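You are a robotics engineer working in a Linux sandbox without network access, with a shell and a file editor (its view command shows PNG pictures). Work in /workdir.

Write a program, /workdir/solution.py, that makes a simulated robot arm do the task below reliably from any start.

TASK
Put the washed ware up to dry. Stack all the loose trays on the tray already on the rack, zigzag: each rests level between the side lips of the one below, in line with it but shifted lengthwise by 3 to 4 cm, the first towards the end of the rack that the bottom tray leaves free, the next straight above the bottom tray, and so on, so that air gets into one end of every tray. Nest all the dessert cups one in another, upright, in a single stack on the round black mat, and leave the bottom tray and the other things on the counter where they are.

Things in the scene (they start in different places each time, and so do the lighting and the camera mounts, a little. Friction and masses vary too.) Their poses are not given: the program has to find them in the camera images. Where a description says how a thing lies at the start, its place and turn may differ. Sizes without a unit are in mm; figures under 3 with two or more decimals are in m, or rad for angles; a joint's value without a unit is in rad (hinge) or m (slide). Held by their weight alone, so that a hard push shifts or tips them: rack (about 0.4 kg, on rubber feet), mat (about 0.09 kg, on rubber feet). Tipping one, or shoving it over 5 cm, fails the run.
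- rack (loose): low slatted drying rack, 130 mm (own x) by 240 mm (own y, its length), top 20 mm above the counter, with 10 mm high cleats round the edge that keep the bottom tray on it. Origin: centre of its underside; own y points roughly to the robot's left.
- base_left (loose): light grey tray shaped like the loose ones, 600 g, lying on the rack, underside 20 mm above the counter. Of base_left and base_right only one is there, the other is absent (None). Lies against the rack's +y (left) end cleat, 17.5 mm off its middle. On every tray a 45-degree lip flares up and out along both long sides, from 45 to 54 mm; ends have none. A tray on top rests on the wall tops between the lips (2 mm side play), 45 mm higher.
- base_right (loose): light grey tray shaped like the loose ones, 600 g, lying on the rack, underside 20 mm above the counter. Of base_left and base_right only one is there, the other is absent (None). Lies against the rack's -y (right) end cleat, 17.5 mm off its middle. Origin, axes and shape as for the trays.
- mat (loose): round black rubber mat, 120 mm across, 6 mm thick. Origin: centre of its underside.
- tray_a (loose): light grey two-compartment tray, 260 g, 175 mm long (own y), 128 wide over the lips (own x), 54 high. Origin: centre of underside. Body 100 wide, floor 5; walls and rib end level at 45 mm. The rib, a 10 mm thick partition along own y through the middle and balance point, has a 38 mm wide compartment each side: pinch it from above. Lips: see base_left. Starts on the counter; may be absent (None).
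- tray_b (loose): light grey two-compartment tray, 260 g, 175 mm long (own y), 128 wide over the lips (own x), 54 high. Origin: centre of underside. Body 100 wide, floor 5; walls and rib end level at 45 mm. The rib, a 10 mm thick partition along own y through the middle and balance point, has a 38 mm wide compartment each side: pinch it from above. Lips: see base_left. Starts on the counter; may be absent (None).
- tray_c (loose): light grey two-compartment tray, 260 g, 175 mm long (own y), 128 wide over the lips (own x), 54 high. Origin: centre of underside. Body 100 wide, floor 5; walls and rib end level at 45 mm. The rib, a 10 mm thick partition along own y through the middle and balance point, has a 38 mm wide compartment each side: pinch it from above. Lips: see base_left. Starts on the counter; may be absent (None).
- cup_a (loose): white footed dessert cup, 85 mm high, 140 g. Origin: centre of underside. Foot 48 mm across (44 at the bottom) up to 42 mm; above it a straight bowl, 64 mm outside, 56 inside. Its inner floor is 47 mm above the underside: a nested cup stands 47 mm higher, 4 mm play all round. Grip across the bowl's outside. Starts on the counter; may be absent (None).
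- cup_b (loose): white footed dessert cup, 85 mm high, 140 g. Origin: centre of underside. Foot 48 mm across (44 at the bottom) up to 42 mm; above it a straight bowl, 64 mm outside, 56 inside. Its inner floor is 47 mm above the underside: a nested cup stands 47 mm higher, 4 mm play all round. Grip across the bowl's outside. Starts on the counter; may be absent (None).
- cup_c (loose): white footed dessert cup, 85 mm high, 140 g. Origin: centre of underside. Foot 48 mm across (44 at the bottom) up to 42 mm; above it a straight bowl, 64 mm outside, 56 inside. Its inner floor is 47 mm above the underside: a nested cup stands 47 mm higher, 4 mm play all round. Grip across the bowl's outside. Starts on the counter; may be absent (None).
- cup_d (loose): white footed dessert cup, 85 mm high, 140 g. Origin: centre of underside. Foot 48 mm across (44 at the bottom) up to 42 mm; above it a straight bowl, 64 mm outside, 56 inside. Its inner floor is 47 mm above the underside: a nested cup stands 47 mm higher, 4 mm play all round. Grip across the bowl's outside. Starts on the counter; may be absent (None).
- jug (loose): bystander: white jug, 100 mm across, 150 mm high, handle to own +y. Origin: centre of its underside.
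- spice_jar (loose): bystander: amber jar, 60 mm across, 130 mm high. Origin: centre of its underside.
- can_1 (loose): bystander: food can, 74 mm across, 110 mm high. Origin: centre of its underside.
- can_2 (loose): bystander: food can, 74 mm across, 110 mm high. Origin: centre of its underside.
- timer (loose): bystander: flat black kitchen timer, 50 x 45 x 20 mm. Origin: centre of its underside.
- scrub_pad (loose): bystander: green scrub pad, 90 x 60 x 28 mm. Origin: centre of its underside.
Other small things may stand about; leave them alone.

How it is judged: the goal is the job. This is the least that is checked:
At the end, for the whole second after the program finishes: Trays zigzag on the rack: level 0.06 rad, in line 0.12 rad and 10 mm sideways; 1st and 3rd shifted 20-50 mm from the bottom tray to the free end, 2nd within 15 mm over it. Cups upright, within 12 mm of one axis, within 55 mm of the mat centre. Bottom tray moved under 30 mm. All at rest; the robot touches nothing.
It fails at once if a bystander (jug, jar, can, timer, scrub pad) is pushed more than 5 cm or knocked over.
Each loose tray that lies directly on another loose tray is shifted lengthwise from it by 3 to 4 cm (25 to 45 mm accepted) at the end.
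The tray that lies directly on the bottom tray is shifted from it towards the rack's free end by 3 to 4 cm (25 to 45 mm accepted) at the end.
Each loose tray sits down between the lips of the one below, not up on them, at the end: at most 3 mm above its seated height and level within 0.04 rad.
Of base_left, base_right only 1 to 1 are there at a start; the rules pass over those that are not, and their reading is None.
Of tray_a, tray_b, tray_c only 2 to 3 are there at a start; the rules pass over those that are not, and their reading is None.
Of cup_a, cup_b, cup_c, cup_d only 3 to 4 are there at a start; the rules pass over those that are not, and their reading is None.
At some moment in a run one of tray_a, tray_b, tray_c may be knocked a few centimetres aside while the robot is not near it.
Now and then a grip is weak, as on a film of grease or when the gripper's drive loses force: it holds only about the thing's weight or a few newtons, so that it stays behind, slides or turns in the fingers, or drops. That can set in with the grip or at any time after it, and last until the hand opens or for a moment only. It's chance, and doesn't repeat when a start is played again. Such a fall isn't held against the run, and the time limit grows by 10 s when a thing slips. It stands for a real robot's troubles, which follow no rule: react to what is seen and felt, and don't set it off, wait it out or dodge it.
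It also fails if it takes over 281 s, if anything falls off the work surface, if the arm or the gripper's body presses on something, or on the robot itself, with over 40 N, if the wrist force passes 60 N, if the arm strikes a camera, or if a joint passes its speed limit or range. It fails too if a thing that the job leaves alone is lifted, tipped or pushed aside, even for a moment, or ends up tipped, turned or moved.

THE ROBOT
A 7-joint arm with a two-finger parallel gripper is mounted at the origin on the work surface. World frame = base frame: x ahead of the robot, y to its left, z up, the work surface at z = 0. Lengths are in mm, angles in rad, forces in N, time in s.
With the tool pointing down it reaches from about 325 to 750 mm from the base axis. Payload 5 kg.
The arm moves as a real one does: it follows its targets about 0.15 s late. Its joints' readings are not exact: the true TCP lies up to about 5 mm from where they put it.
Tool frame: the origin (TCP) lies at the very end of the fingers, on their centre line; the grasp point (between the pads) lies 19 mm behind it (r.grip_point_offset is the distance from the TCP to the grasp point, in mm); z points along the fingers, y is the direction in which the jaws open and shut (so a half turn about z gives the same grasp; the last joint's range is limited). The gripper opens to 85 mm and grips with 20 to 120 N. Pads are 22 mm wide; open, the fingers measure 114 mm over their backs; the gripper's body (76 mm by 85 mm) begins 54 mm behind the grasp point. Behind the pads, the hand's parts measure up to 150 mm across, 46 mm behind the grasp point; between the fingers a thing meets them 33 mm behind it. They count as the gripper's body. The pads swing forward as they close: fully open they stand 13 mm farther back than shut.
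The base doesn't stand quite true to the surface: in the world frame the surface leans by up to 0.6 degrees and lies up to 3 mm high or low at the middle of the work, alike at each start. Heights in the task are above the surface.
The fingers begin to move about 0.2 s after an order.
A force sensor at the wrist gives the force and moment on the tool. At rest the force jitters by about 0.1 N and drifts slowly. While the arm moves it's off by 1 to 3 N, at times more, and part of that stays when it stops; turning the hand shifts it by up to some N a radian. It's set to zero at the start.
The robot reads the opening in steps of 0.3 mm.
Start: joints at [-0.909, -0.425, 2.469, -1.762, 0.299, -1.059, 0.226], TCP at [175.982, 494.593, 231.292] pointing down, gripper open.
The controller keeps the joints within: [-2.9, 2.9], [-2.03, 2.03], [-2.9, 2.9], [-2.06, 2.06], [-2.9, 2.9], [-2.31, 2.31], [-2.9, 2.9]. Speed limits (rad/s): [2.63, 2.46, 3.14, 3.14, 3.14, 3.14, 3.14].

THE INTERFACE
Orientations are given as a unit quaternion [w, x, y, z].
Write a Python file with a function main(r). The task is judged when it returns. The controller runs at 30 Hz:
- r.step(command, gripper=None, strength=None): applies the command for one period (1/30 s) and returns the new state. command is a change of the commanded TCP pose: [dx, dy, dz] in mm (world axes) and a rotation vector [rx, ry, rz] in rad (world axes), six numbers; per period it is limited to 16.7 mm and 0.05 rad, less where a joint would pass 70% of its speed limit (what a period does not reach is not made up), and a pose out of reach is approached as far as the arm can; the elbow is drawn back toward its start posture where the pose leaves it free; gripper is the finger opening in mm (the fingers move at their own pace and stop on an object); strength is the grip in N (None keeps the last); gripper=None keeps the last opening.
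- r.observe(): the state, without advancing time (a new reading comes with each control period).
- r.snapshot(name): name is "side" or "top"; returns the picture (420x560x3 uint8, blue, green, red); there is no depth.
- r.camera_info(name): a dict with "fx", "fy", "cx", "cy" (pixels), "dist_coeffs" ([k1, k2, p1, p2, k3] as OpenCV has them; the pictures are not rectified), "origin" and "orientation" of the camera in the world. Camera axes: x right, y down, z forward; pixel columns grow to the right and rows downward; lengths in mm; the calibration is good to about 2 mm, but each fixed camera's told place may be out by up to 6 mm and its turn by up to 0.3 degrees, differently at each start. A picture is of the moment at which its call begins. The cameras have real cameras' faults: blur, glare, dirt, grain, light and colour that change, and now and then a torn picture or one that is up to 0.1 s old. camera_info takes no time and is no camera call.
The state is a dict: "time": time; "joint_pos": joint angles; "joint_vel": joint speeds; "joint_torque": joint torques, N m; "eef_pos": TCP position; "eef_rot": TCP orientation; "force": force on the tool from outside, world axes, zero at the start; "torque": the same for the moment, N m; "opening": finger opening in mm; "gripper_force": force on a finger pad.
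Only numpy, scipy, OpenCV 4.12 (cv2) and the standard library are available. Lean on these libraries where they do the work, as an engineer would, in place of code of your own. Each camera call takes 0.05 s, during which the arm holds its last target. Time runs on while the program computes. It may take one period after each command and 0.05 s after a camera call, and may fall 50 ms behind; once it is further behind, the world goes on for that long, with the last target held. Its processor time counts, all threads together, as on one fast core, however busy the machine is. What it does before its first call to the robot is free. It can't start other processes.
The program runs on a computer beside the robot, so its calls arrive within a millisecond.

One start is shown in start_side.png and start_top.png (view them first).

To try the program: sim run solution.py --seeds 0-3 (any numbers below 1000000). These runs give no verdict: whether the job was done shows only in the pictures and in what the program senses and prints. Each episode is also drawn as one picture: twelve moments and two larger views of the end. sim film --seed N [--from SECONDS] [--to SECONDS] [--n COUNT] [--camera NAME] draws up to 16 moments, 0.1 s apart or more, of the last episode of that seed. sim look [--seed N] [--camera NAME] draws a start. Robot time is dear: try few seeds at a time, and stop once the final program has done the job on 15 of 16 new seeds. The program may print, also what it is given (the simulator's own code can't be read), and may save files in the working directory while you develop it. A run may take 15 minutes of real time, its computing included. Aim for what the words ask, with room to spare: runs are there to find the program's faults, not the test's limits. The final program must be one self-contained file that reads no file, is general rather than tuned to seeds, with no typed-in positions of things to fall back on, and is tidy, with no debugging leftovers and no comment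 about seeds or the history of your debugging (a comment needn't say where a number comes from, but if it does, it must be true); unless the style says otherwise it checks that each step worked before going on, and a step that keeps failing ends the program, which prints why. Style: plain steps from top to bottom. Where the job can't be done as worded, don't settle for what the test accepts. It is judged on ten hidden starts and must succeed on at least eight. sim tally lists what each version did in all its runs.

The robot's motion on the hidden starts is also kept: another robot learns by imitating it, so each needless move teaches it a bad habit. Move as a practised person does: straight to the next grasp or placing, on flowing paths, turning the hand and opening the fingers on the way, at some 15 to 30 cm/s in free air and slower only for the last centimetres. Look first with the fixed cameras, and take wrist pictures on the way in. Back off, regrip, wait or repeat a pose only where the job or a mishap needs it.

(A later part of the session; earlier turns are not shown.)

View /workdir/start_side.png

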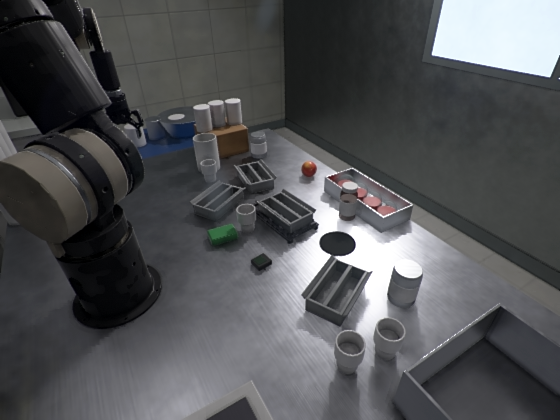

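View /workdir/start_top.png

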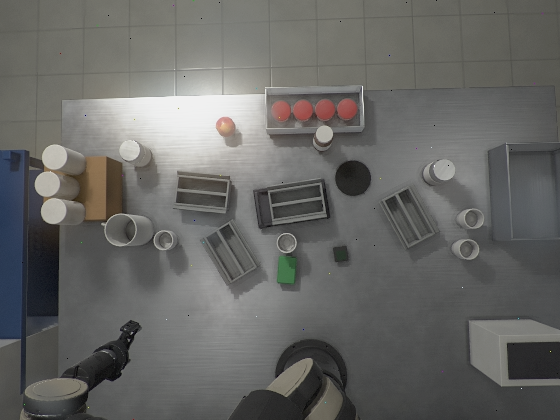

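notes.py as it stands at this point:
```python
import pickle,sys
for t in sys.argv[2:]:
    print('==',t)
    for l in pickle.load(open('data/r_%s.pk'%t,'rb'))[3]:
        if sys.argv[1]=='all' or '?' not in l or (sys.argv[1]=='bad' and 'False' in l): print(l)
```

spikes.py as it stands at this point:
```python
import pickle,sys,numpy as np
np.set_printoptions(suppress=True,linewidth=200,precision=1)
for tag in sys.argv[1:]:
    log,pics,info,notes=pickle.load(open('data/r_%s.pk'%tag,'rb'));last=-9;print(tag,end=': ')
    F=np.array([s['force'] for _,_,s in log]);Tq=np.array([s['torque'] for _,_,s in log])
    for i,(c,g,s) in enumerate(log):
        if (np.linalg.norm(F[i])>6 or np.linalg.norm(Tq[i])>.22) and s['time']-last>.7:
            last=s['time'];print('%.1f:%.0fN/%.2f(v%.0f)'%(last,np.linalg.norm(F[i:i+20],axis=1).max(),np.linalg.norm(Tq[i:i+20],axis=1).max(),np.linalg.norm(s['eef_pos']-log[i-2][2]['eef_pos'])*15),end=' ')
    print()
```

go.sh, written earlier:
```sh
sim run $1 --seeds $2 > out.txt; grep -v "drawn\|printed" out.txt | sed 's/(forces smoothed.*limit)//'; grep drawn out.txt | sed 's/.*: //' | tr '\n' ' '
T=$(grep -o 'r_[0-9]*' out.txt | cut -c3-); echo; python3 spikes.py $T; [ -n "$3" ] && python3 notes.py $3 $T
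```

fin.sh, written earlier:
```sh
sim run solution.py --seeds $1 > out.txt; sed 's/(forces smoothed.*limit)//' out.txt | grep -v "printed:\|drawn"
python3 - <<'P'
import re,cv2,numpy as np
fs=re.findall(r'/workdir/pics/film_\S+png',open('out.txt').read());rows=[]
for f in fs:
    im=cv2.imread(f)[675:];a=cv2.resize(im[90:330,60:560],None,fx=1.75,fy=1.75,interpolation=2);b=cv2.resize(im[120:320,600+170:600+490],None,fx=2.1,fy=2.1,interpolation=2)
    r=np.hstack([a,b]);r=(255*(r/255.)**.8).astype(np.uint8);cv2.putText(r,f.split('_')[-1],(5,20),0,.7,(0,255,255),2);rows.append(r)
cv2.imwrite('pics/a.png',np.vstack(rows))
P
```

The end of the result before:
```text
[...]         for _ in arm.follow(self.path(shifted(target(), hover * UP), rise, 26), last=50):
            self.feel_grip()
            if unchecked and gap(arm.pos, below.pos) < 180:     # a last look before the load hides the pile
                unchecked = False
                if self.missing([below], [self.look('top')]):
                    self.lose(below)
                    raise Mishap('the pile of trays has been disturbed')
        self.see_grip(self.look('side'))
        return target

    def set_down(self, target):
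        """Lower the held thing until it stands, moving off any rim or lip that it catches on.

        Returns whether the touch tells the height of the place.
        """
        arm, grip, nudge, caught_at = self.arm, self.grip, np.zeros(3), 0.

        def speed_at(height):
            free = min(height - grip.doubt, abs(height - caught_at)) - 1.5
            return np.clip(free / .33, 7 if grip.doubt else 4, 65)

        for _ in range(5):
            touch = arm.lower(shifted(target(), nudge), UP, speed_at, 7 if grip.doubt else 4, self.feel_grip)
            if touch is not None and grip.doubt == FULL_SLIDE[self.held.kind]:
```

```bash
cd /workdir && sed -n '/def set_down/,$p' solution.py; sed -n 340,412p solution.py; cat dev.py go.sh fin.sh lg.py
```

View /workdir/pics/part_16_103.png

```text
    def set_down(self, target):
        """Lower the held thing until it stands, moving off any rim or lip that it catches on.

        Returns whether the touch tells the height of the place.
        """
        arm, grip, nudge, caught_at = self.arm, self.grip, np.zeros(3), 0.

        def speed_at(height):
            free = min(height - grip.doubt, abs(height - caught_at)) - 1.5
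            return np.clip(free / .33, 7 if grip.doubt else 4, 65)

        for _ in range(5):
            touch = arm.lower(shifted(target(), nudge), UP, speed_at, 7 if grip.doubt else 4, self.feel_grip)
            if touch is not None and grip.doubt == FULL_SLIDE[self.held.kind]:
                self.remeasure_grip()
            caught_at = arm.pos[2] - target()[2]
            if touch is None or caught_at < 4 + grip.doubt:
                return touch is not None and not grip.doubt
            nudge = nudge + 3.5 * self.way_off(touch)
            grip.pad_force, grip.free_above = None, arm.state['eef_pos'][2] + 3
            arm.go(rounded([arm.goal, shifted(arm.goal, 6 * UP)]))
        raise Mishap(f'the {self.held.kind} would not go down')

    def way_off(self, touch):
        """A sloping lip pushes a tray towards its seat; a cup has to move away from where its foot met the rim."""
        force, moment = touch[:3], touch[3:]
        if self.held.kind == 'tray':
            across = heading(self.arm.goal[3] + np.pi / 2)
            return across * np.clip(force @ across / force[2], -1, 1)
        lever = self.pose_in_hand()[:3] - self.arm.pos - self.arm.turn.apply(SENSOR * UP)
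        return -unit(np.cross(UP, moment - np.cross(lever, force)))

    def open_hand(self, kind):
        """Returns a picture from above, taken while the fingers open."""
        self.arm.opening, ordered_at = OPENING[kind], self.arm.state['time']
        self.arm.step(trim=False)
        top = self.look('top')
        self.arm.wait_for_fingers(ordered_at)
        return top

    def let_go(self, among, pose, felt=False):
        """Release the held thing at a pose, add it to the list, and use the pause to check the ware."""
        thing = self.held
        thing.pose = pose
        self.calibration.rest(thing)
        self.calibration.equate(self.point_in_hand(), self.calibration.resting(thing),
                                np.diag([1, 1, 1 if felt else .1]) / (3 if self.grip.doubt else 1))
        self.recalibrate()
        self.grip = None
        among.append(thing)
        self.review(self.open_hand(thing.kind), self.look('side'))

    def put_on_pile(self):
        kind = self.held.kind
        yaw = self.arm.nearest_yaw(self.seat(kind), self.seat(kind)[3])
        felt = self.set_down(self.carry(lambda: level(self.seat(kind)[:3], yaw), self.piles[kind][-1]))
        self.let_go(self.piles[kind], self.seat(kind), felt)

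    def put_aside(self):
        place = self.free_place()
        felt = self.set_down(self.carry(lambda: place))
        self.let_go(self.loose, place, felt)

    def move_one(self, kind):
        """Bring one more thing to its pile, or do what has to be done before that."""
        if not self.held:
            lost = [thing for thing in self.lost if thing.kind == kind]
            if lost and not any(self.blocks_seat(thing) for thing in self.loose if thing.kind == kind):
                self.search(lost[-1])
                return
            thing = self.next_of(kind)
            self.reach_for(thing)
            self.take(thing)
        if self.grip.leaning or any(self.blocks_seat(other) for other in self.loose + self.lost if other.kind == kind):
            self.put_aside()
        else:
            self.put_on_pile()

    def pile_up(self, kind):
        """Move things of a kind until all are on their pile, going on after a mishap from how things then stand."""
        mishaps = 0
        while self.remaining(kind):
            if self.arm.state['time'] > TIME_LIMIT:
                raise Failure('out of time')
            try:
                self.move_one(kind)
            except Mishap as mishap:
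                print(f'{self.arm.state["time"]:.1f} s: {mishap}')
                mishaps += 1
                if mishaps > 8:
                    raise Failure(f'too many mishaps, the last: {mishap}') from mishap

    def withdraw(self):
        self.arm.go(rounded([self.arm.goal, shifted(self.arm.goal, 65 * UP)]))


def main(r):
    try:
        job = Job(r)
        while job.remaining('cup') or job.remaining('tray'):    # a second round only if a tray upsets the cups
            job.pile_up('cup')
            job.pile_up('tray')
        job.withdraw()
        print(f'Done: {len(job.piles["cup"]) - 1} cups nested, {len(job.piles["tray"]) - 1} trays stacked.')
    except Failure as failure:
        print(f'Stopped: {failure}.')
        g = (g / np.sqrt(np.abs(g) ** 2 + .02 ** 2)) ** power
        return fft.ifft2(fft.fft2(g.astype(np.complex64)) * kernels).real


def fit(views, thing, slides, turns=()):
    """The thing as the views show it, sought along (direction, reach) and about (axis, reach).

    Its score and the share shown are 0 if it is hidden in one of the views.
    """
    lever, scorers, shown = 70, [], 1.
    for view in views:
        edges = edges_of(thing, view.eye)
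        visible = view.sees(edges[:, :3], thing)
        if visible.sum() < 20:
            return replace(thing, score=0., shown=0.)
        edges, shown = edges[visible], min(shown, visible.mean())
        scorers.append(view.scorer(edges, [direction for direction, _ in slides]
                                   + [np.cross(axis / lever, edges[:, :3] - thing.mark) for axis, _ in turns]))

    def best_of(centre, steps, faint):
        shifts = centre + np.stack(np.meshgrid(*steps), -1).reshape(-1, len(steps))
        return shifts[sum(scorer(shifts, faint) for scorer in scorers).argmax()]

    reaches = [reach for _, reach in slides] + [reach * lever for _, reach in turns]
    best = best_of(0, [np.linspace(-reach, reach, 2 * round(reach / 2.3) + 1) for reach in reaches], .03)
    for step in (1.2, .8, .5, .25):
        best = best_of(best, [(-step, 0, step)] * len(best), .1)
    seen = thing.moved(sum(k * direction for k, (direction, _) in zip(best, slides)),
                       sum((k * axis / lever for k, (axis, _) in zip(best[len(slides):], turns)), np.zeros(3)))
    return replace(seen, score=np.mean([scorer(best[None], .015) for scorer in scorers]), shown=shown)


def fit_level(view, thing, reach=8, along=None):
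    """The thing as the view shows it, at the height it is thought to have."""
    yaw = thing.pose[3]
    return fit([view], thing, [(heading(yaw), along or reach), (heading(yaw + np.pi / 2), reach)],
               [(UP, .035)] * (thing.kind == 'tray'))


def sight_line(view, thing):
    """The move along the line of sight that raises the thing by one millimetre."""
    return (view.eye - thing.mark) / (view.eye - thing.mark)[2]


def peaks(kind, scores, count, height=0.):
    """Things standing at the best places of a score map, or of a stack of maps, one for each yaw."""
    layers = scores.reshape(-1, *WORK_AREA.shape)
    best, found, n = layers.max(0) * WORK_AREA, [], 20 if kind == 'tray' else 13
    for _ in range(count):
        i, j = np.unravel_index(best.argmax(), best.shape)
        pos = GRID[i, j] + (surface(GRID[i, j]) + height) * UP
        found.append(Thing(kind, level(pos, YAWS[layers[:, i, j].argmax()]), best[i, j]))
        best[max(i - n, 0):i + n, max(j - n, 0):j + n] = -1
    return found


def find_level_trays(view):
    guesses = peaks('tray', view.correlate(48, TRAY_KERNELS), 6)
    trays = [fit_level(view, guess) for guess in guesses if guess.score > .4]
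    return [tray for tray in trays if tray.score > .8 and tray.shown > .45]


def find_stray_tray(top, side):
    """The clearest tray that is not yet known, at any height and lying askew, or None."""
    guesses = [fit_level(top, guess) for height in (15, 70, 125)
               for guess in peaks('tray', top.correlate(height + 48, TRAY_KERNELS), 7, height) if guess.score > .33]
    known = [top.project(thing.mark) for thing in top.things if thing.kind == 'tray']
    trays, tried = [], []
    for guess in sorted(guesses, key=lambda g: -g.score):
        pixel = top.project(guess.mark)
        if guess.shown > .4 and all(gap(pixel, p) > 12 for p in tried) and (
                guess.pos[2] > 60 or all(gap(pixel, p) > 2 for p in known)):
            tried.append(pixel)
import sys; sys.path.insert(0,'/workdir')
import solution as S, numpy as np
from rec import Rec
np.set_printoptions(suppress=True,linewidth=200,precision=1)
J=[None];L=[]
def P(*a): L.append('%.1f '%J[0].arm.state['time']+' '.join('%.2f'%x if isinstance(x,(float,np.floating)) else str(x) for x in a))
def wrap(cls,name,before=None,after=None):
    f=getattr(cls,name)
    def g(self,*a,**k):
        if cls is S.Job: J[0]=self
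        if before: before(self,*a)
        o=f(self,*a,**k)
        if after: after(self,o,*a)
        return o
    setattr(cls,name,g)
last=[None];fl=S.fit_level
def fit_level(*a,**k):
    o=fl(*a,**k)
    if len(a)==2: last[0]=o
    return o
S.fit_level=fit_level
wrap(S.Job,'in_place',after=lambda j,o,t,v:P('   ?',v.name,t.kind,t.pos,o,last[0].pos-t.pos,last[0].score,last[0].shown))
wrap(S.Job,'reach_for',before=lambda j,t:P('REACH',t.kind,t.pose[:3],t.pose[3:].round(2).tolist()))
def took(j,o,t): P('took shift',float((j.grip.taken_from[:3]-j.arm.pos)@j.arm.turn.apply(S.LEFT)),'grip',j.calibration[j.grip.offset],j.arm.state['opening'],'corr',j.arm.jacobian@j.arm.joint_errors)
wrap(S.Job,'take',after=took)
wrap(S.Job,'see_grip',after=lambda j,o,v:P('see_grip',j.calibration[j.grip.offset],j.grip.doubt))
wrap(S.Job,'remeasure_grip',after=lambda j,o:P('REMEASURE',j.calibration[j.grip.offset],j.grip.swing,j.grip.doubt))
wrap(S.Arm,'lower',after=lambda a,o,t,*x:P('lower',None if o is None else o[:3],a.pos-t[:3]))
wrap(S.Job,'lose',before=lambda j,t:P('LOSE',t.kind,t.pos))
wrap(S.Job,'adopt',before=lambda j,t,s,a:s and P('ADOPT',a is j.loose,t.kind,s.pos,s.pose[3:].round(2).tolist(),s.score))
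wrap(S.Job,'search',before=lambda j,*a:P('SEARCH'))
wrap(S.Job,'put_aside',before=lambda j:P('ASIDE'))
def audit(r):
    j=J[0];a=j.arm
    if j.held: return
    away=-1 if j.piles['cup'][0].pos[1]>0 else 1
    a.go(j.path(S.level(560*S.heading(away*.85)+260*S.UP,a.goal[3]+away*.85),20,0))
    v=[j.look('top',3),j.look('side',3)];T=j.piles['tray'];o=[]
    for t in T:
        s=fl(v[0],t,6,30 if t is T[-1] else 12);o.append('(%.0f %.1f %.3f s%.2f v%.2f)'%((s.pos-T[0].pos)@j.free_end,(s.pos-T[0].pos)@np.cross(S.UP,j.free_end),S.half_turns(s.pose[3]-T[0].pose[3]),s.score,s.shown))
    C=j.piles['cup'];s=fl(v[0],C[-1])
    print('AUDIT',*o,'cups',*[(c.pos-C[0].pos) for c in C[1:]],s.pos-C[-1].pos,'%.2f'%s.score)
def main(r):
    r=Rec(r)
    try: S.main(r); audit(r)
    finally: r.notes=L; r.save()
sim run $1 --seeds $2 > out.txt; grep -v "drawn\|printed" out.txt | sed 's/(forces smoothed.*limit)//'; grep drawn out.txt | sed 's/.*: //' | tr '\n' ' '
T=$(grep -o 'r_[0-9]*' out.txt | cut -c3-); echo; python3 spikes.py $T; python3 slips.py $T | grep -v grips; [ -n "$3" ] && python3 notes.py $3 $T
sim run solution.py --seeds $1 > out.txt; sed 's/(forces smoothed.*limit)//' out.txt | grep -v "printed:\|drawn"
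python3 - <<'P'
import re,cv2,numpy as np
fs=re.findall(r'/workdir/pics/film_\S+png',open('out.txt').read());rows=[]
for f in fs:
    im=cv2.imread(f)[675:];a=cv2.resize(im[90:330,60:560],None,fx=1.75,fy=1.75,interpolation=2);b=cv2.resize(im[120:320,600+170:600+490],None,fx=2.1,fy=2.1,interpolation=2)
    r=np.hstack([a,b]);r=(255*(r/255.)**.8).astype(np.uint8);cv2.putText(r,f.split('_')[-1],(5,20),0,.7,(0,255,255),2);rows.append(r)
cv2.imwrite('pics/a.png',np.vstack(rows))
P
import pickle,sys,numpy as np
np.set_printoptions(suppress=True,linewidth=200,precision=1)
log,pics,info,notes=pickle.load(open('data/r_%s.pk'%sys.argv[1],'rb'))
k=int(sys.argv[2])
for a,b in zip(sys.argv[3::2],sys.argv[4::2]):
    for c,g,s in [l for l in log if float(a)<=l[2]['time']<=float(b)][::k]:
        print('%.2f'%s['time'],c[:3],s['eef_pos'],'F',s['force'],'T',s['torque']*1000//1,g,'%.1f %.1f'%(s['opening'],s['gripper_force']))
    print()
```

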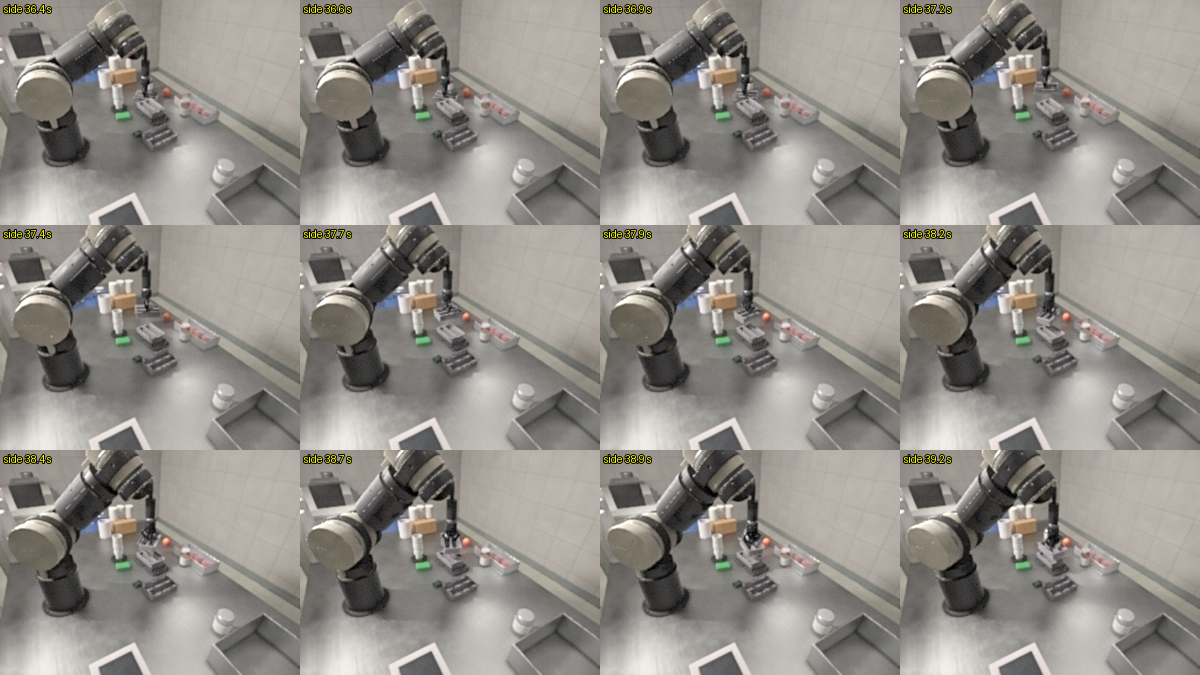

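```bash
cd /workdir && python3 notes.py all 136419 | awk '$1>28 && $1<50' | cut -c1-170; cat replay.py t7.py; ls data | head -50
```

```text
28.3 lower [-1.   0.1 16.5] [0.2 0.2 0.9]
28.7    ? top tray [ 481.9 -173.     1.6] True [ 0.6 -0.2  0. ] 0.95 1.00
28.7    ? top tray [632.1 281.    1.6] True [ 0.5 -0.5  0. ] 0.93 1.00
28.7    ? top cup [396.8 264.2 100.4] None [0. 0. 0.] 0.00 0.00
28.7    ? side cup [396.8 264.2 100.4] True [0.2 6.1 0. ] 0.41 0.39
28.7 REACH tray [632.2 281.    1.6] [2.43, 0.0, 0.0]
30.5    ? side tray [632.2 281.    1.6] True [1.1 1.3 0. ] 0.93 0.98
32.0 lower None [-0.6  0.1  2.9]
32.5    ? top tray [ 481.6 -172.7    1.6] True [ 0.  -0.2  0. ] 0.94 0.88
32.5    ? top cup [396.4 264.5 100.4] True [ 0.2 -0.3  0. ] 0.92 0.44
32.5 took shift -0.49 grip [ -0.4  -0.  -18.1] 9.70 corr [-1.2  1.  -0.8]
33.1 LOSE tray [632.2 281.    1.6]
33.5 SEARCH
33.5 ADOPT True tray [630.1 280.7   1.6] [2.44, 0.0, 0.0] 0.93
33.5 REACH tray [630.1 280.7   1.6] [2.44, 0.0, 0.0]
34.4    ? side tray [630.1 280.7   1.6] True [0. 0. 0.] 0.93 0.98
35.9 lower None [-0.5  0.1  3.2]
36.5    ? top tray [ 481.4 -172.7    1.6] True [ 0.  -0.2  0. ] 0.94 0.83
36.5    ? top cup [396.4 264.2 100.4] True [0.1 0.2 0. ] 0.88 0.74
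36.5 took shift -0.17 grip [  0.2   0.  -17.9] 9.70 corr [-1.2  1.1 -0.7]
39.2 see_grip [  0.2   0.  -17.9] 0.00
40.8 lower [1.5 0.6 2.9] [0.4 0.2 1.3]
41.2    ? top tray [ 481.3 -172.8    1.6] True [ 1.  -1.4  0. ] 0.98 0.38
41.2    ? top tray [566.8  62.1  67.3] None [0. 0. 0.] 0.00 0.00
41.2    ? side tray [566.8  62.1  67.3] False [-2.5 10.5 -0. ] 0.61 0.70
41.2    ? side tray [566.8  62.1  67.3] False [-2.3 10.6  0. ] 0.59 0.70
41.2 LOSE tray [566.8  62.1  67.3]
41.2    ? top cup [396.3 264.2 100.4] True [0.1 0.2 0. ] 0.86 1.00
41.2 SEARCH
44.5 ADOPT True tray [561.2  76.4  67.2] [1.66, 0.0, 0.0] 0.93
44.5    ? top tray [ 481.3 -172.8    1.6] True [ 0.3 -0.2  0. ] 0.96 1.00
44.5    ? top tray [561.2  76.4  67.2] True [-0.   0.2  0. ] 0.98 1.00
44.5    ? top cup [396.3 264.2 100.4] True [ 0.2 -0.1  0. ] 0.87 1.00
44.5 REACH tray [561.2  76.5  67.2] [1.66, 0.0, 0.0]
47.6    ? side tray [561.2  76.5  67.2] True [0.1 1.7 0. ] 0.92 1.00
49.2 lower None [-0.4  0.1  3.5]
49.7    ? top tray [ 481.3 -172.8    1.6] True [ 0.6 -0.5  0. ] 0.97 0.52
49.7    ? top cup [396.3 264.2 100.4] True [0.1 0.2 0. ] 0.86 1.00
49.7 took shift -1.82 grip [ -0.5   0.4 -17.4] 9.70 corr [-3.7  2.1 -1.6]
import sys,cv2,dev,numpy as np
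from dev import S,L
from rec import load
class End(Exception):pass
class Rep:
    def __init__(s,tag):
        s.log,s.pics,s.info,_=load(tag);s.i=0;s.k=0;s.st=s.pics[0][1]
    def observe(s):return s.st
    def camera_info(s,n):return s.info[n]
    def step(s,c,gripper=None,strength=None):
        if s.i>=len(s.log):raise End
        s.st=s.log[s.i][2];s.i+=1;return s.st
    def snapshot(s,n):
        if s.k>=len(s.pics) or s.pics[s.k][0]!=n or abs(s.pics[s.k][1]['time']-s.st['time'])>1.5:print('diverged at',s.st['time']);raise End
        s.k+=1;s.im=s.pics[s.k-1][2];return s.im
CASES=[];ip=S.Job.in_place;lk=S.Job.look
def look(j,n,f=1):
    v=lk(j,n,f);v.im=j.r.im;v.things=[S.replace(t) for t in v.things];return v
def in_place(j,t,v):
    o=ip(j,t,v);CASES.append((tag,j.arm.state['time'],S.replace(t),v,o,dev.last[0]));return o
S.Job.in_place=in_place;S.Job.look=look
def crop(c):
    tag,tm,t,v,o,seen=c
    u=v.project(t.mark).round();im=cv2.resize(cv2.getRectSubPix(v.im,(80,64),tuple(u)),None,fx=4,fy=4,interpolation=cv2.INTER_CUBIC)
    im=(255*(im/255.)**.7).astype(np.uint8);P=S.edges_of(t,v.eye)[:,:3]
    for p,ok in zip(v.project(P),v.sees(P,t)): cv2.circle(im,((p-u+[39.5,31.5])*4+1.5).round().astype(int),0,(0,0,255) if ok else (255,0,0),-1)
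    cv2.putText(im,'%s %.1f %s s%.2f v%.2f'%(tag,tm,o,seen.score,seen.shown),(2,14),0,.5,(0,255,255));return im
def sheet(cs):
    out=[crop(c) for c in cs[:24]];out+=[out[0]*0]*(-len(out)%6)
    cv2.imwrite('pics/a.png',np.vstack([np.hstack(out[i:i+6]) for i in range(0,len(out),6)]))
if __name__=='__main__':
    for tag in sys.argv[1:]:
        try:S.main(Rep(tag))
        except End:pass
        if tag in('134970','138273'):print(*[l for l in L if 'False' in l or '?' not in l and float(l.split()[0])>31],sep='\n')
        L.clear()
    import pickle;pickle.dump(CASES,open('/tmp/cases.pk','wb'))
    sheet([c for c in CASES if c[4] is False])
from replay import *
import replay
replay.tag='136419';cs=[];fn=S.Job.find_nearby;ft=S.fit
def f(j,t,top,side):
    old=S.replace(t);o=fn(j,t,top,side)
    for v in(top,side):
        print(j.arm.state['time'],v.name,[(c.pos.round(),round(c.score,2),round(c.shown,2)) for c in S.find_level_trays(v)])
        s=S.fit_level(v,t,8,30);print('  wide',s.pos-t.pos,s.score,s.shown);cs.append(('',j.arm.state['time'],S.replace(t),v,o,s))
    return o
S.Job.find_nearby=f
tk=S.Job.see_grip
def g(j,v):
    t=j.held
    if t.kind=='tray':s=S.fit([v],t,[(t.axes[:,0],25),(S.UP,5)]);print('grip wide',j.arm.state['time'],s.pos-t.pos,s.score)
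    tk(j,v)
S.Job.see_grip=g
sv=S.Calibration.solve;prev=[np.zeros(7)]
def solve(c):
    sv(c)
    if np.abs(c['joints']-prev[0]).max()>.0008:print('joints',J[0].arm.state['time'] if J[0] else 0,c['joints']*1000,c['top'],c['side'])
    prev[0]=c['joints'].copy()
J=dev.J;S.Calibration.solve=solve
try:S.main(Rep('136419'))
except End:pass
sheet(cs)
al.pk
explore.pk
g_1799217091679_881.pkl
g_1799217091713_876.pkl
g_1799217091713_879.pkl
g_1799217092006_880.pkl
g_1799217218914_2998.pkl
g_1799217219749_2997.pkl
g_1799217220080_2995.pkl
g_1799217220199_2999.pkl
g_1799217223827_4194.pkl
g_1799217225131_4251.pkl
g_1799217225294_4254.pkl
g_1799217225476_4257.pkl
g_1799217228629_5198.pkl
g_1799217230423_5455.pkl
g_1799217230424_5461.pkl
g_1799217230504_5458.pkl
g_1799217233476_6236.pkl
g_1799217235257_6662.pkl
g_1799217235298_6659.pkl
g_1799217235543_6666.pkl
h_1799221710852_6305.pkl
h_1799221710980_6307.pkl
h_1799221711018_6308.pkl
h_1799221711244_6310.pkl
h_1799221716362_7562.pkl
h_1799221716577_7559.pkl
h_1799221716844_7565.pkl
h_1799221717257_7568.pkl
h_1799221721969_8766.pkl
h_1799221721974_8763.pkl
h_1799221722623_8769.pkl
h_1799221723792_8772.pkl
h_1799221728124_9942.pkl
h_1799221728412_9938.pkl
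h_1799221728639_10022.pkl
h_1799221730258_10025.pkl
h_1799221734270_11130.pkl
h_1799221734520_11173.pkl
h_1799221734728_11225.pkl
h_1799221736603_11279.pkl
h_1799221740137_12400.pkl
h_1799221740672_12374.pkl
h_1799221741039_12437.pkl
h_1799221742346_12532.pkl
k_1799221908614_13878.pkl
k_1799221908664_13883.pkl
k_1799221908840_13879.pkl
k_1799221909214_13882.pkl
```

```bash
cd /workdir && cat > t8.py <<'E'
from replay import *
import replay
replay.tag='136419';cs=[]
lk2=S.Job.look
def l(j,n,f=1):
    v=lk2(j,n,f);t=j.arm.state['time']
    if 36<t<41.5:
        th=j.held or (j.piles['tray'][-1] if t>40 else [x for x in j.loose if x.pos[1]>200][0])
        u=v.project(th.mark).round();im=cv2.resize(cv2.getRectSubPix(v.im,(110,90),tuple(u)),None,fx=5,fy=5,interpolation=cv2.INTER_CUBIC)
        im=(255*(im/255.)**.7).astype(np.uint8);P=S.edges_of(th,v.eye)[::2,:3]
        for p in v.project(P): cv2.circle(im,((p-u+[54.5,44.5])*5+2).round().astype(int),1,(0,0,255),-1)
        for p in v.project(np.array([j.arm.pos+k*S.UP for k in (0,30,60)])): cv2.circle(im,((p-u+[54.5,44.5])*5+2).round().astype(int),3,(0,255,0),-1)
        cv2.putText(im,'%s %.1f'%(n,t),(2,20),0,.7,(0,255,255),2);cs.append(im);print(n,t,th.pose,j.arm.pos,j.arm.goal[3])
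    return v
S.Job.look=l
try:S.main(Rep('136419'))
except End:pass
cs=cs[:6];cs+=[cs[0]*0]*(-len(cs)%3);cv2.imwrite('pics/a.png',np.vstack([np.hstack(cs[i:i+3]) for i in range(0,len(cs),3)]))
E
python3 t8.py; python3 lg.py 136419 3 36.3 41.3
```

View /workdir/pics/a.png

```text
33.5 s: the tray slipped out of the fingers
top 36.175 [630.1 280.6   1.6   2.4   0.    0. ] [630.  280.8  19.7] -0.7020911735905182
side 36.4583 [630.2 280.7   1.5  -0.7  -0.   -0. ] [630.2 280.7  19.5] -0.7020911735905182
side 39.2083 [569.7  62.2 109.7   1.6  -0.   -0. ] [569.7  61.9 127.6] 1.6802674492658998
top 40.825 [562.2  72.7  67.3   4.8   0.    0. ] [563.2  65.2  84.6] 1.6802674492658998
side 41.2083 [562.2  72.7  67.3   4.8   0.    0. ] [562.6  65.1  84.2] 1.6802674492658998
diverged at 45.55
36.33 [ 0. -0.  0.] [631.3 279.7  20.3] F [-0.6 -0.2 -0.3] T [ -7.  15. -12.] 0 22.1 0.0
36.42 [ 0. -0.  0.] [631.4 279.8  20.3] F [ 0.1 -0.7  2.9] T [  84. -171.  -28.] 0 9.7 21.9
36.58 [-0.  -0.   0.6] [631.4 279.8  20.2] F [-1.6  0.   5.4] T [220. 119. -24.] 0 9.7 22.3
36.67 [-0.  -0.   2.3] [631.3 279.9  20.4] F [-0.5 -0.3 -3.3] T [ -7.  23. -18.] 0 9.7 21.2
36.77 [ 0.  -0.   4.4] [630.  279.6  22.5] F [-1.3 -0.2 -3.7] T [  6.  44. -23.] 0 9.7 21.2
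36.88 [ 0.1 -0.2  6.4] [629.2 280.   30.7] F [-1.1 -0.  -4.5] T [19. 34. -6.] 0 9.7 21.2
36.98 [-0.4 -1.2  7.8] [629.7 280.3  46.5] F [-0.1  0.3 -4.2] T [ 52.  23. -16.] 0 9.7 21.2
37.08 [-0.8 -2.6  7.2] [630.2 278.9  68.6] F [-1.   0.4 -2.9] T [ 27.  33. -23.] 0 9.7 21.2
37.17 [-1.  -3.3  4.4] [630.4 274.9  93.2] F [-0.2 -0.  -1.1] T [ 63.   8. -16.] 0 9.7 21.2
37.27 [-1.1 -3.6  1.8] [629.2 267.2 114.1] F [ 0.1  1.1 -1.6] T [ 41.  29. -12.] 0 9.7 21.2
37.38 [-1.1 -3.7  0.5] [627.4 256.6 126.8] F [-0.7  1.3 -2.3] T [18. 32. -9.] 0 9.7 21.2
37.48 [-1.1 -3.7  0.2] [624.3 244.5 131.1] F [-0.7  0.4 -2. ] T [ 13.  30. -15.] 0 9.7 21.2
37.58 [-1.1 -3.7  0.2] [620.1 232.4 131.2] F [ 0.  -1.1 -2.1] T [-13.  35.  -2.] 0 9.7 21.2
37.67 [-1.1 -3.7  0.2] [616.1 221.4 130.6] F [ 0.2 -0.  -3.2] T [11. 25. -5.] 0 9.7 21.2
37.77 [-1.1 -3.7  0.2] [612.4 210.6 130.8] F [ 0.2  0.1 -2.4] T [-7. 38. -8.] 0 9.7 21.2
37.88 [-1.1 -3.7  0.2] [609.1 199.6 131.5] F [ 0.3 -0.2 -2.2] T [-3. 27.  1.] 0 9.7 21.2
37.98 [-1.1 -3.7  0.2] [606.  188.5 132.3] F [-0.7 -0.3 -2.6] T [-10.  18.  -6.] 0 9.7 21.2
38.08 [-1.1 -3.7  0.2] [602.8 177.4 132.9] F [ 0.8 -0.3 -3.2] T [-7. 25.  0.] 0 9.7 21.2
38.17 [-1.1 -3.7  0.2] [599.8 166.2 133.5] F [-1.2 -0.4 -3.1] T [-12.  28.   3.] 0 9.7 21.2
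38.27 [-1.1 -3.7  0.2] [596.8 155.1 134.1] F [ 0.3  0.4 -2.2] T [-24.   1.  -4.] 0 9.7 21.2
38.38 [-1.1 -3.7  0.2] [593.5 143.9 134.7] F [-0.8  0.4 -3.2] T [-12.  23.   4.] 0 9.7 21.2
38.48 [-1.1 -3.7  0.2] [590.3 132.9 135.3] F [ 0.6  0.3 -2.8] T [-13.  16.   7.] 0 9.7 21.2
38.58 [-1.1 -3.7  0.2] [587.1 121.8 135.9] F [ 0.4 -0.9 -2.9] T [-25.  22.  -1.] 0 9.7 21.2
38.67 [-1.1 -3.7  0.2] [583.8 110.8 136.5] F [-0.4  0.3 -3. ] T [-26.   7.  -2.] 0 9.7 21.2
38.77 [-1.1 -3.7  0.1] [580.5  99.7 137. ] F [-0.2  0.4 -2.8] T [-18.  15.   7.] 0 9.7 21.2
38.88 [-1.  -3.3 -0.4] [577.3  88.7 137.6] F [-0.4  0.6 -1.8] T [-20.  12.   6.] 0 9.7 21.2
38.98 [-0.7 -2.3 -1.7] [574.4  77.9 137.5] F [-0.3 -0.7 -2.6] T [-37.  19.  16.] 0 9.7 21.2
39.08 [-0.3 -1.  -2.5] [571.7  68.4 135.3] F [-0.3  0.2 -1.9] T [-46.  16.   5.] 0 9.7 21.2
39.17 [-0.3 -0.2 -2.4] [570.6  62.2 130.4] F [ 0.1 -0.  -2.5] T [-64.  -1.   9.] 0 9.7 21.2
39.33 [-0.1  0.1 -1.9] [568.6  59.  119.5] F [ 0.3  0.1 -3.6] T [-69.   1.   3.] 0 9.7 21.2
39.42 [-0.   0.1 -1.8] [567.7  60.6 113.7] F [-0.   0.5 -2.2] T [-16. -10.   1.] 0 9.7 21.2
39.52 [-0.  -0.1 -1.6] [567.1  62.2 107.6] F [-0.4  0.1 -3.2] T [-14.   7.   9.] 0 9.7 21.2
39.62 [ 0.  -0.1 -1.1] [566.5  62.3 101.7] F [-0.2  0.3 -3.1] T [-33. -14.  -5.] 0 9.7 21.2
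39.73 [ 0.  -0.1 -0.8] [566.3  62.2  97.2] F [ 0.   0.  -2.8] T [-19. -19.   7.] 0 9.7 21.2
39.83 [ 0.  -0.1 -0.5] [566.3  62.   93.9] F [ 0.1  0.3 -2.6] T [-17. -12.   0.] 0 9.7 21.2
39.92 [ 0.  -0.1 -0.4] [566.5  61.5  91.7] F [-0.1  0.1 -2.5] T [-21.  -5.  10.] 0 9.7 21.2
40.02 [ 0.  -0.  -0.3] [566.9  60.9  90.4] F [ 0.1  0.7 -2.6] T [-19. -13.   7.] 0 9.7 21.2
40.12 [ 0.   0.  -0.2] [567.   60.5  89.5] F [ 0.5  0.4 -2. ] T [-36. -92.  22.] 0 9.7 21.3
40.23 [ 0.   0.  -0.2] [567.   60.6  88.8] F [ 0.9  0.5 -1.7] T [ -62. -137.   47.] 0 9.7 21.3
40.33 [ 0.   0.  -0.1] [567.1  60.7  88.3] F [ 0.9  0.2 -1.9] T [ -53. -139.   51.] 0 9.7 21.3
40.42 [ 0.  -0.  -0.1] [567.1  60.9  87.7] F [ 0.9  0.2 -1.7] T [ -52. -137.   41.] 0 9.7 21.3
40.52 [-0.  -0.  -0.1] [567.2  61.   87.3] F [2.6 0.5 0.6] T [ -88. -357.   83.] 0 9.7 21.7
40.62 [-0.  -0.  -0.1] [567.4  61.   87. ] F [4.  0.4 2.4] T [ -85. -557.   93.] 0 9.7 21.9
40.73 [-0.  -0.  -0.1] [567.5  61.   86.8] F [4.9 0.4 3.8] T [ -42. -738.   96.] 0 9.7 22.2
40.83 [ 0.  0. -0.] [567.6  61.   86.5] F [6.1 1.2 5.8] T [ -61. -943.  170.] 33 9.7 22.4
40.98 [ 0.  0. -0.] [567.6  61.   86.6] F [4.6 0.4 1.1] T [-144. -790.  160.] 33 9.7 21.8
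41.08 [ 0.  0. -0.] [567.   61.1  86.3] F [ 0.1  0.1 -0.3] T [ 5. -1.  9.] 33 20.6 0.0
41.17 [ 0.  0. -0.] [567.   60.9  86.1] F [ 0.   0.2 -0.3] T [-7. -2.  3.] 33 32.6 0.0
```

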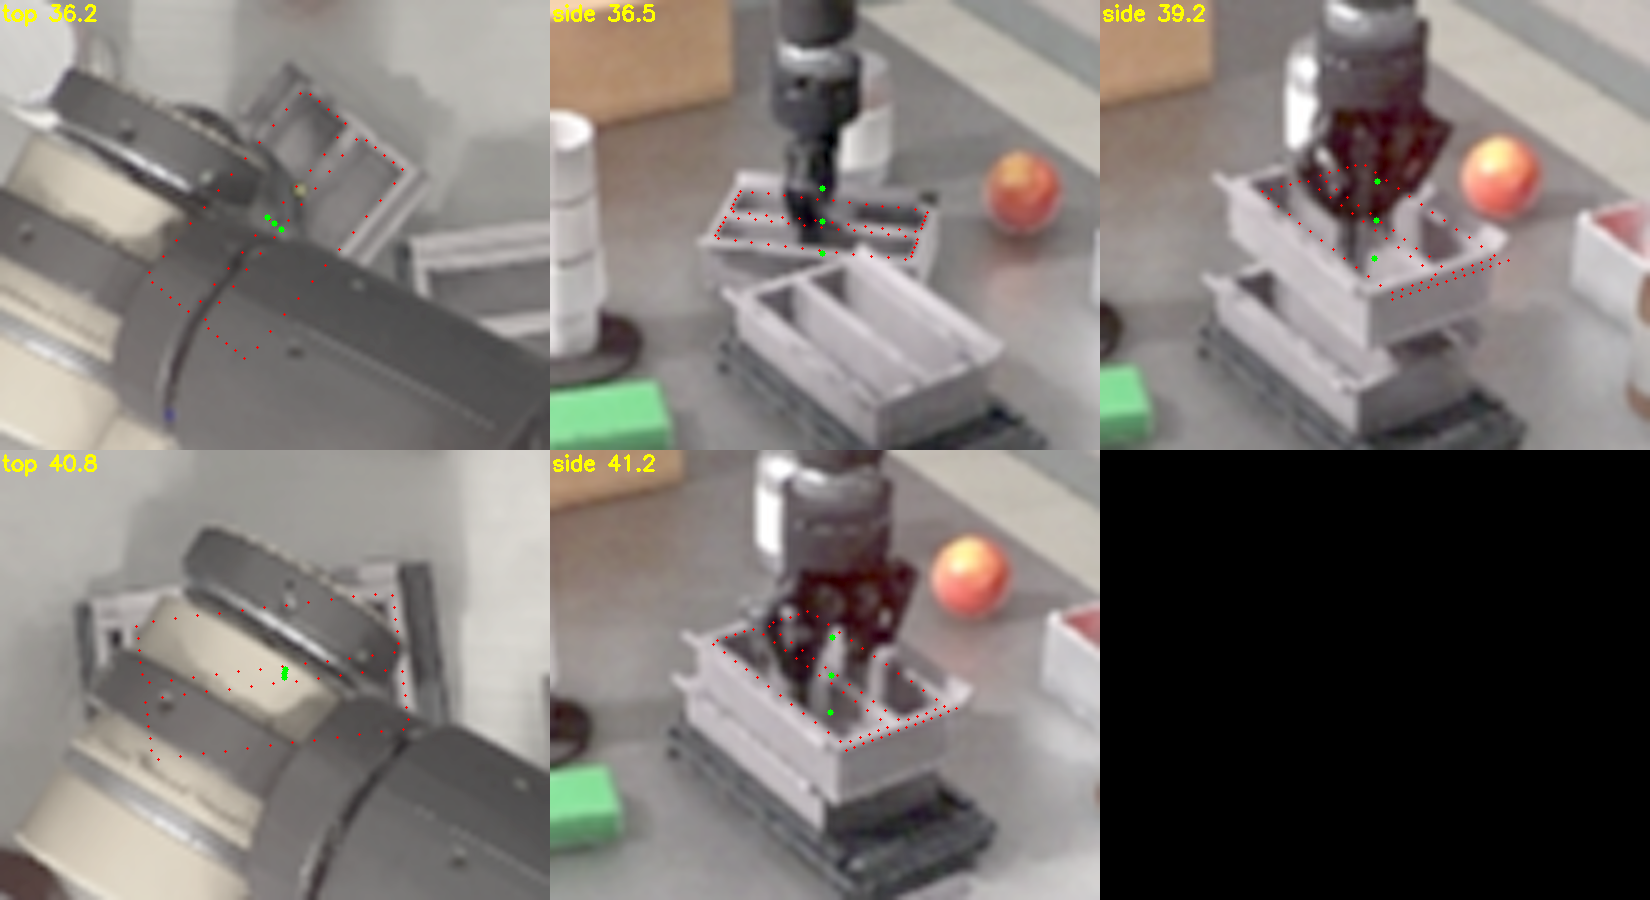

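```bash
cd /workdir && python3 spikes.py 136419; python3 notes.py all 136419 | grep lower | head -8; python3 - <<'E'
import pickle,numpy as np
np.set_printoptions(suppress=True,linewidth=200,precision=2)
log,pics,info,notes=pickle.load(open('data/r_136419.pk','rb'))
i=int(np.argmax([l[2]['force'][2] for l in log]))
z=np.cumsum([l[0][2] for l in log]);
for k in range(i-28,i+8):
    c,g,s=log[k];print('%.2f dz %.2f cmd %.2f z %.2f'%(s['time'],c[2],z[k]-z[i+7],s['eef_pos'][2]-log[i+7][2]['eef_pos'][2]),s['force'],g,'%.1f'%s['gripper_force'])
E
```

```text
136419: 7.7:23N/1.00(v3) 12.9:25N/0.78(v3) 16.8:16N/0.47(v3) 20.1:50N/1.10(v8) 24.1:21N/0.59(v3) 28.3:19N/0.26(v4) 32.5:9N/0.26(v3) 36.5:6N/0.25(v1) 40.5:8N/0.96(v5) 49.5:9N/1.34(v2) 52.6:21N/0.53(v7) 57.4:9N/0.39(v2) 61.3:10N/0.90(v1) 65.6:23N/0.31(v4) 
7.2 lower None [-0.5 -0.2  4.2]
12.9 lower [-3.9 -0.5 19.2] [-0.1 -0.1  0.2]
16.3 lower None [-0.5  0.1  2.9]
20.1 lower [-2.2 -0.4 28.4] [-0.3  0.   1.9]
23.6 lower None [-0.5 -0.1  3.4]
28.3 lower [-1.   0.1 16.5] [0.2 0.2 0.9]
32.0 lower None [-0.6  0.1  2.9]
35.9 lower None [-0.5  0.1  3.2]
19.29 dz -1.49 cmd 10.28 z 20.22 [-0.48  0.02 -1.32] 0 22.2
19.32 dz -1.32 cmd 8.96 z 17.82 [-0.34  0.63 -1.18] 0 22.2
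19.36 dz -1.15 cmd 7.81 z 15.49 [-0.05  0.04 -1.65] 0 22.2
19.39 dz -1.00 cmd 6.80 z 13.30 [ 0.05  0.07 -1.78] 0 22.2
19.43 dz -0.86 cmd 5.94 z 11.31 [-0.96 -0.32 -1.52] 0 22.2
19.46 dz -0.73 cmd 5.21 z 9.54 [-0.64 -0.17 -1.11] 0 22.2
19.49 dz -0.62 cmd 4.59 z 8.02 [-1.09 -0.29 -1.58] 0 22.2
19.52 dz -0.52 cmd 4.07 z 6.76 [-0.52 -0.54 -1.42] 0 22.2
19.56 dz -0.44 cmd 3.63 z 5.77 [-0.84 -0.32 -1.43] 0 22.2
19.59 dz -0.37 cmd 3.25 z 5.00 [-0.63 -0.29 -0.92] 0 22.2
19.62 dz -0.32 cmd 2.93 z 4.44 [-0.34 -0.44 -1.77] 0 22.2
19.66 dz -0.28 cmd 2.65 z 4.03 [-0.68 -0.2  -1.26] 0 22.2
19.69 dz -0.26 cmd 2.39 z 3.74 [-0.37 -0.32 -1.81] 0 22.2
19.73 dz -0.23 cmd 2.16 z 3.55 [-0.03  0.05 -1.65] 0 22.2
19.76 dz -0.22 cmd 1.94 z 3.37 [-0.24 -0.38 -1.72] 0 22.2
19.79 dz -0.21 cmd 1.73 z 3.21 [-0.15 -0.51 -1.38] 0 22.2
19.82 dz -0.19 cmd 1.54 z 3.04 [-0.04 -0.41 -1.57] 0 22.2
19.86 dz -0.18 cmd 1.36 z 2.83 [-0.08 -0.43 -1.23] 0 22.2
19.89 dz -0.17 cmd 1.19 z 2.61 [-0.19 -0.34 -1.22] 0 22.2
19.93 dz -0.15 cmd 1.04 z 2.35 [-0.15 -0.18 -1.27] 0 22.2
19.96 dz -0.13 cmd 0.91 z 2.05 [-0.14 -0.54 -1.71] 0 22.2
19.99 dz -0.12 cmd 0.79 z 1.75 [-0.12 -0.16 -1.37] 0 22.2
20.02 dz -0.10 cmd 0.69 z 1.46 [-0.34 -0.35 -1.33] 0 22.2
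20.06 dz -0.09 cmd 0.60 z 1.18 [-0.38 -0.38 -1.53] 0 22.2
20.09 dz -0.08 cmd 0.52 z 0.93 [-0.13  0.5   7.45] 0 22.9
20.12 dz -0.42 cmd 0.10 z 0.81 [-2.3  -0.81 27.05] 0 24.4
20.16 dz -0.02 cmd 0.07 z 0.75 [-3.38 -0.92 36.81] 85 25.2
20.24 dz -0.02 cmd 0.06 z 0.67 [-5.32 -1.65 47.27] 85 26.2
20.27 dz -0.01 cmd 0.04 z 0.68 [-5.95 -1.67 49.26] 85 26.4
20.31 dz -0.01 cmd 0.03 z 0.63 [-5.95 -2.15 48.03] 85 26.4
20.34 dz -0.01 cmd 0.02 z 0.48 [-1.72 -1.11 -1.42] 85 0.0
20.38 dz -0.01 cmd 0.02 z 0.41 [-0.26  0.04  0.24] 85 0.0
20.41 dz -0.01 cmd 0.01 z 0.29 [-0.25 -0.16  0.04] 85 0.0
20.44 dz -0.00 cmd 0.01 z 0.17 [ 0.03 -0.44 -0.29] 85 0.0
20.48 dz -0.00 cmd 0.00 z 0.09 [-0.17 -0.55 -0.09] 85 0.0
20.51 dz -0.00 cmd 0.00 z 0.00 [-0.08 -0.42  0.11] 85 0.0
```

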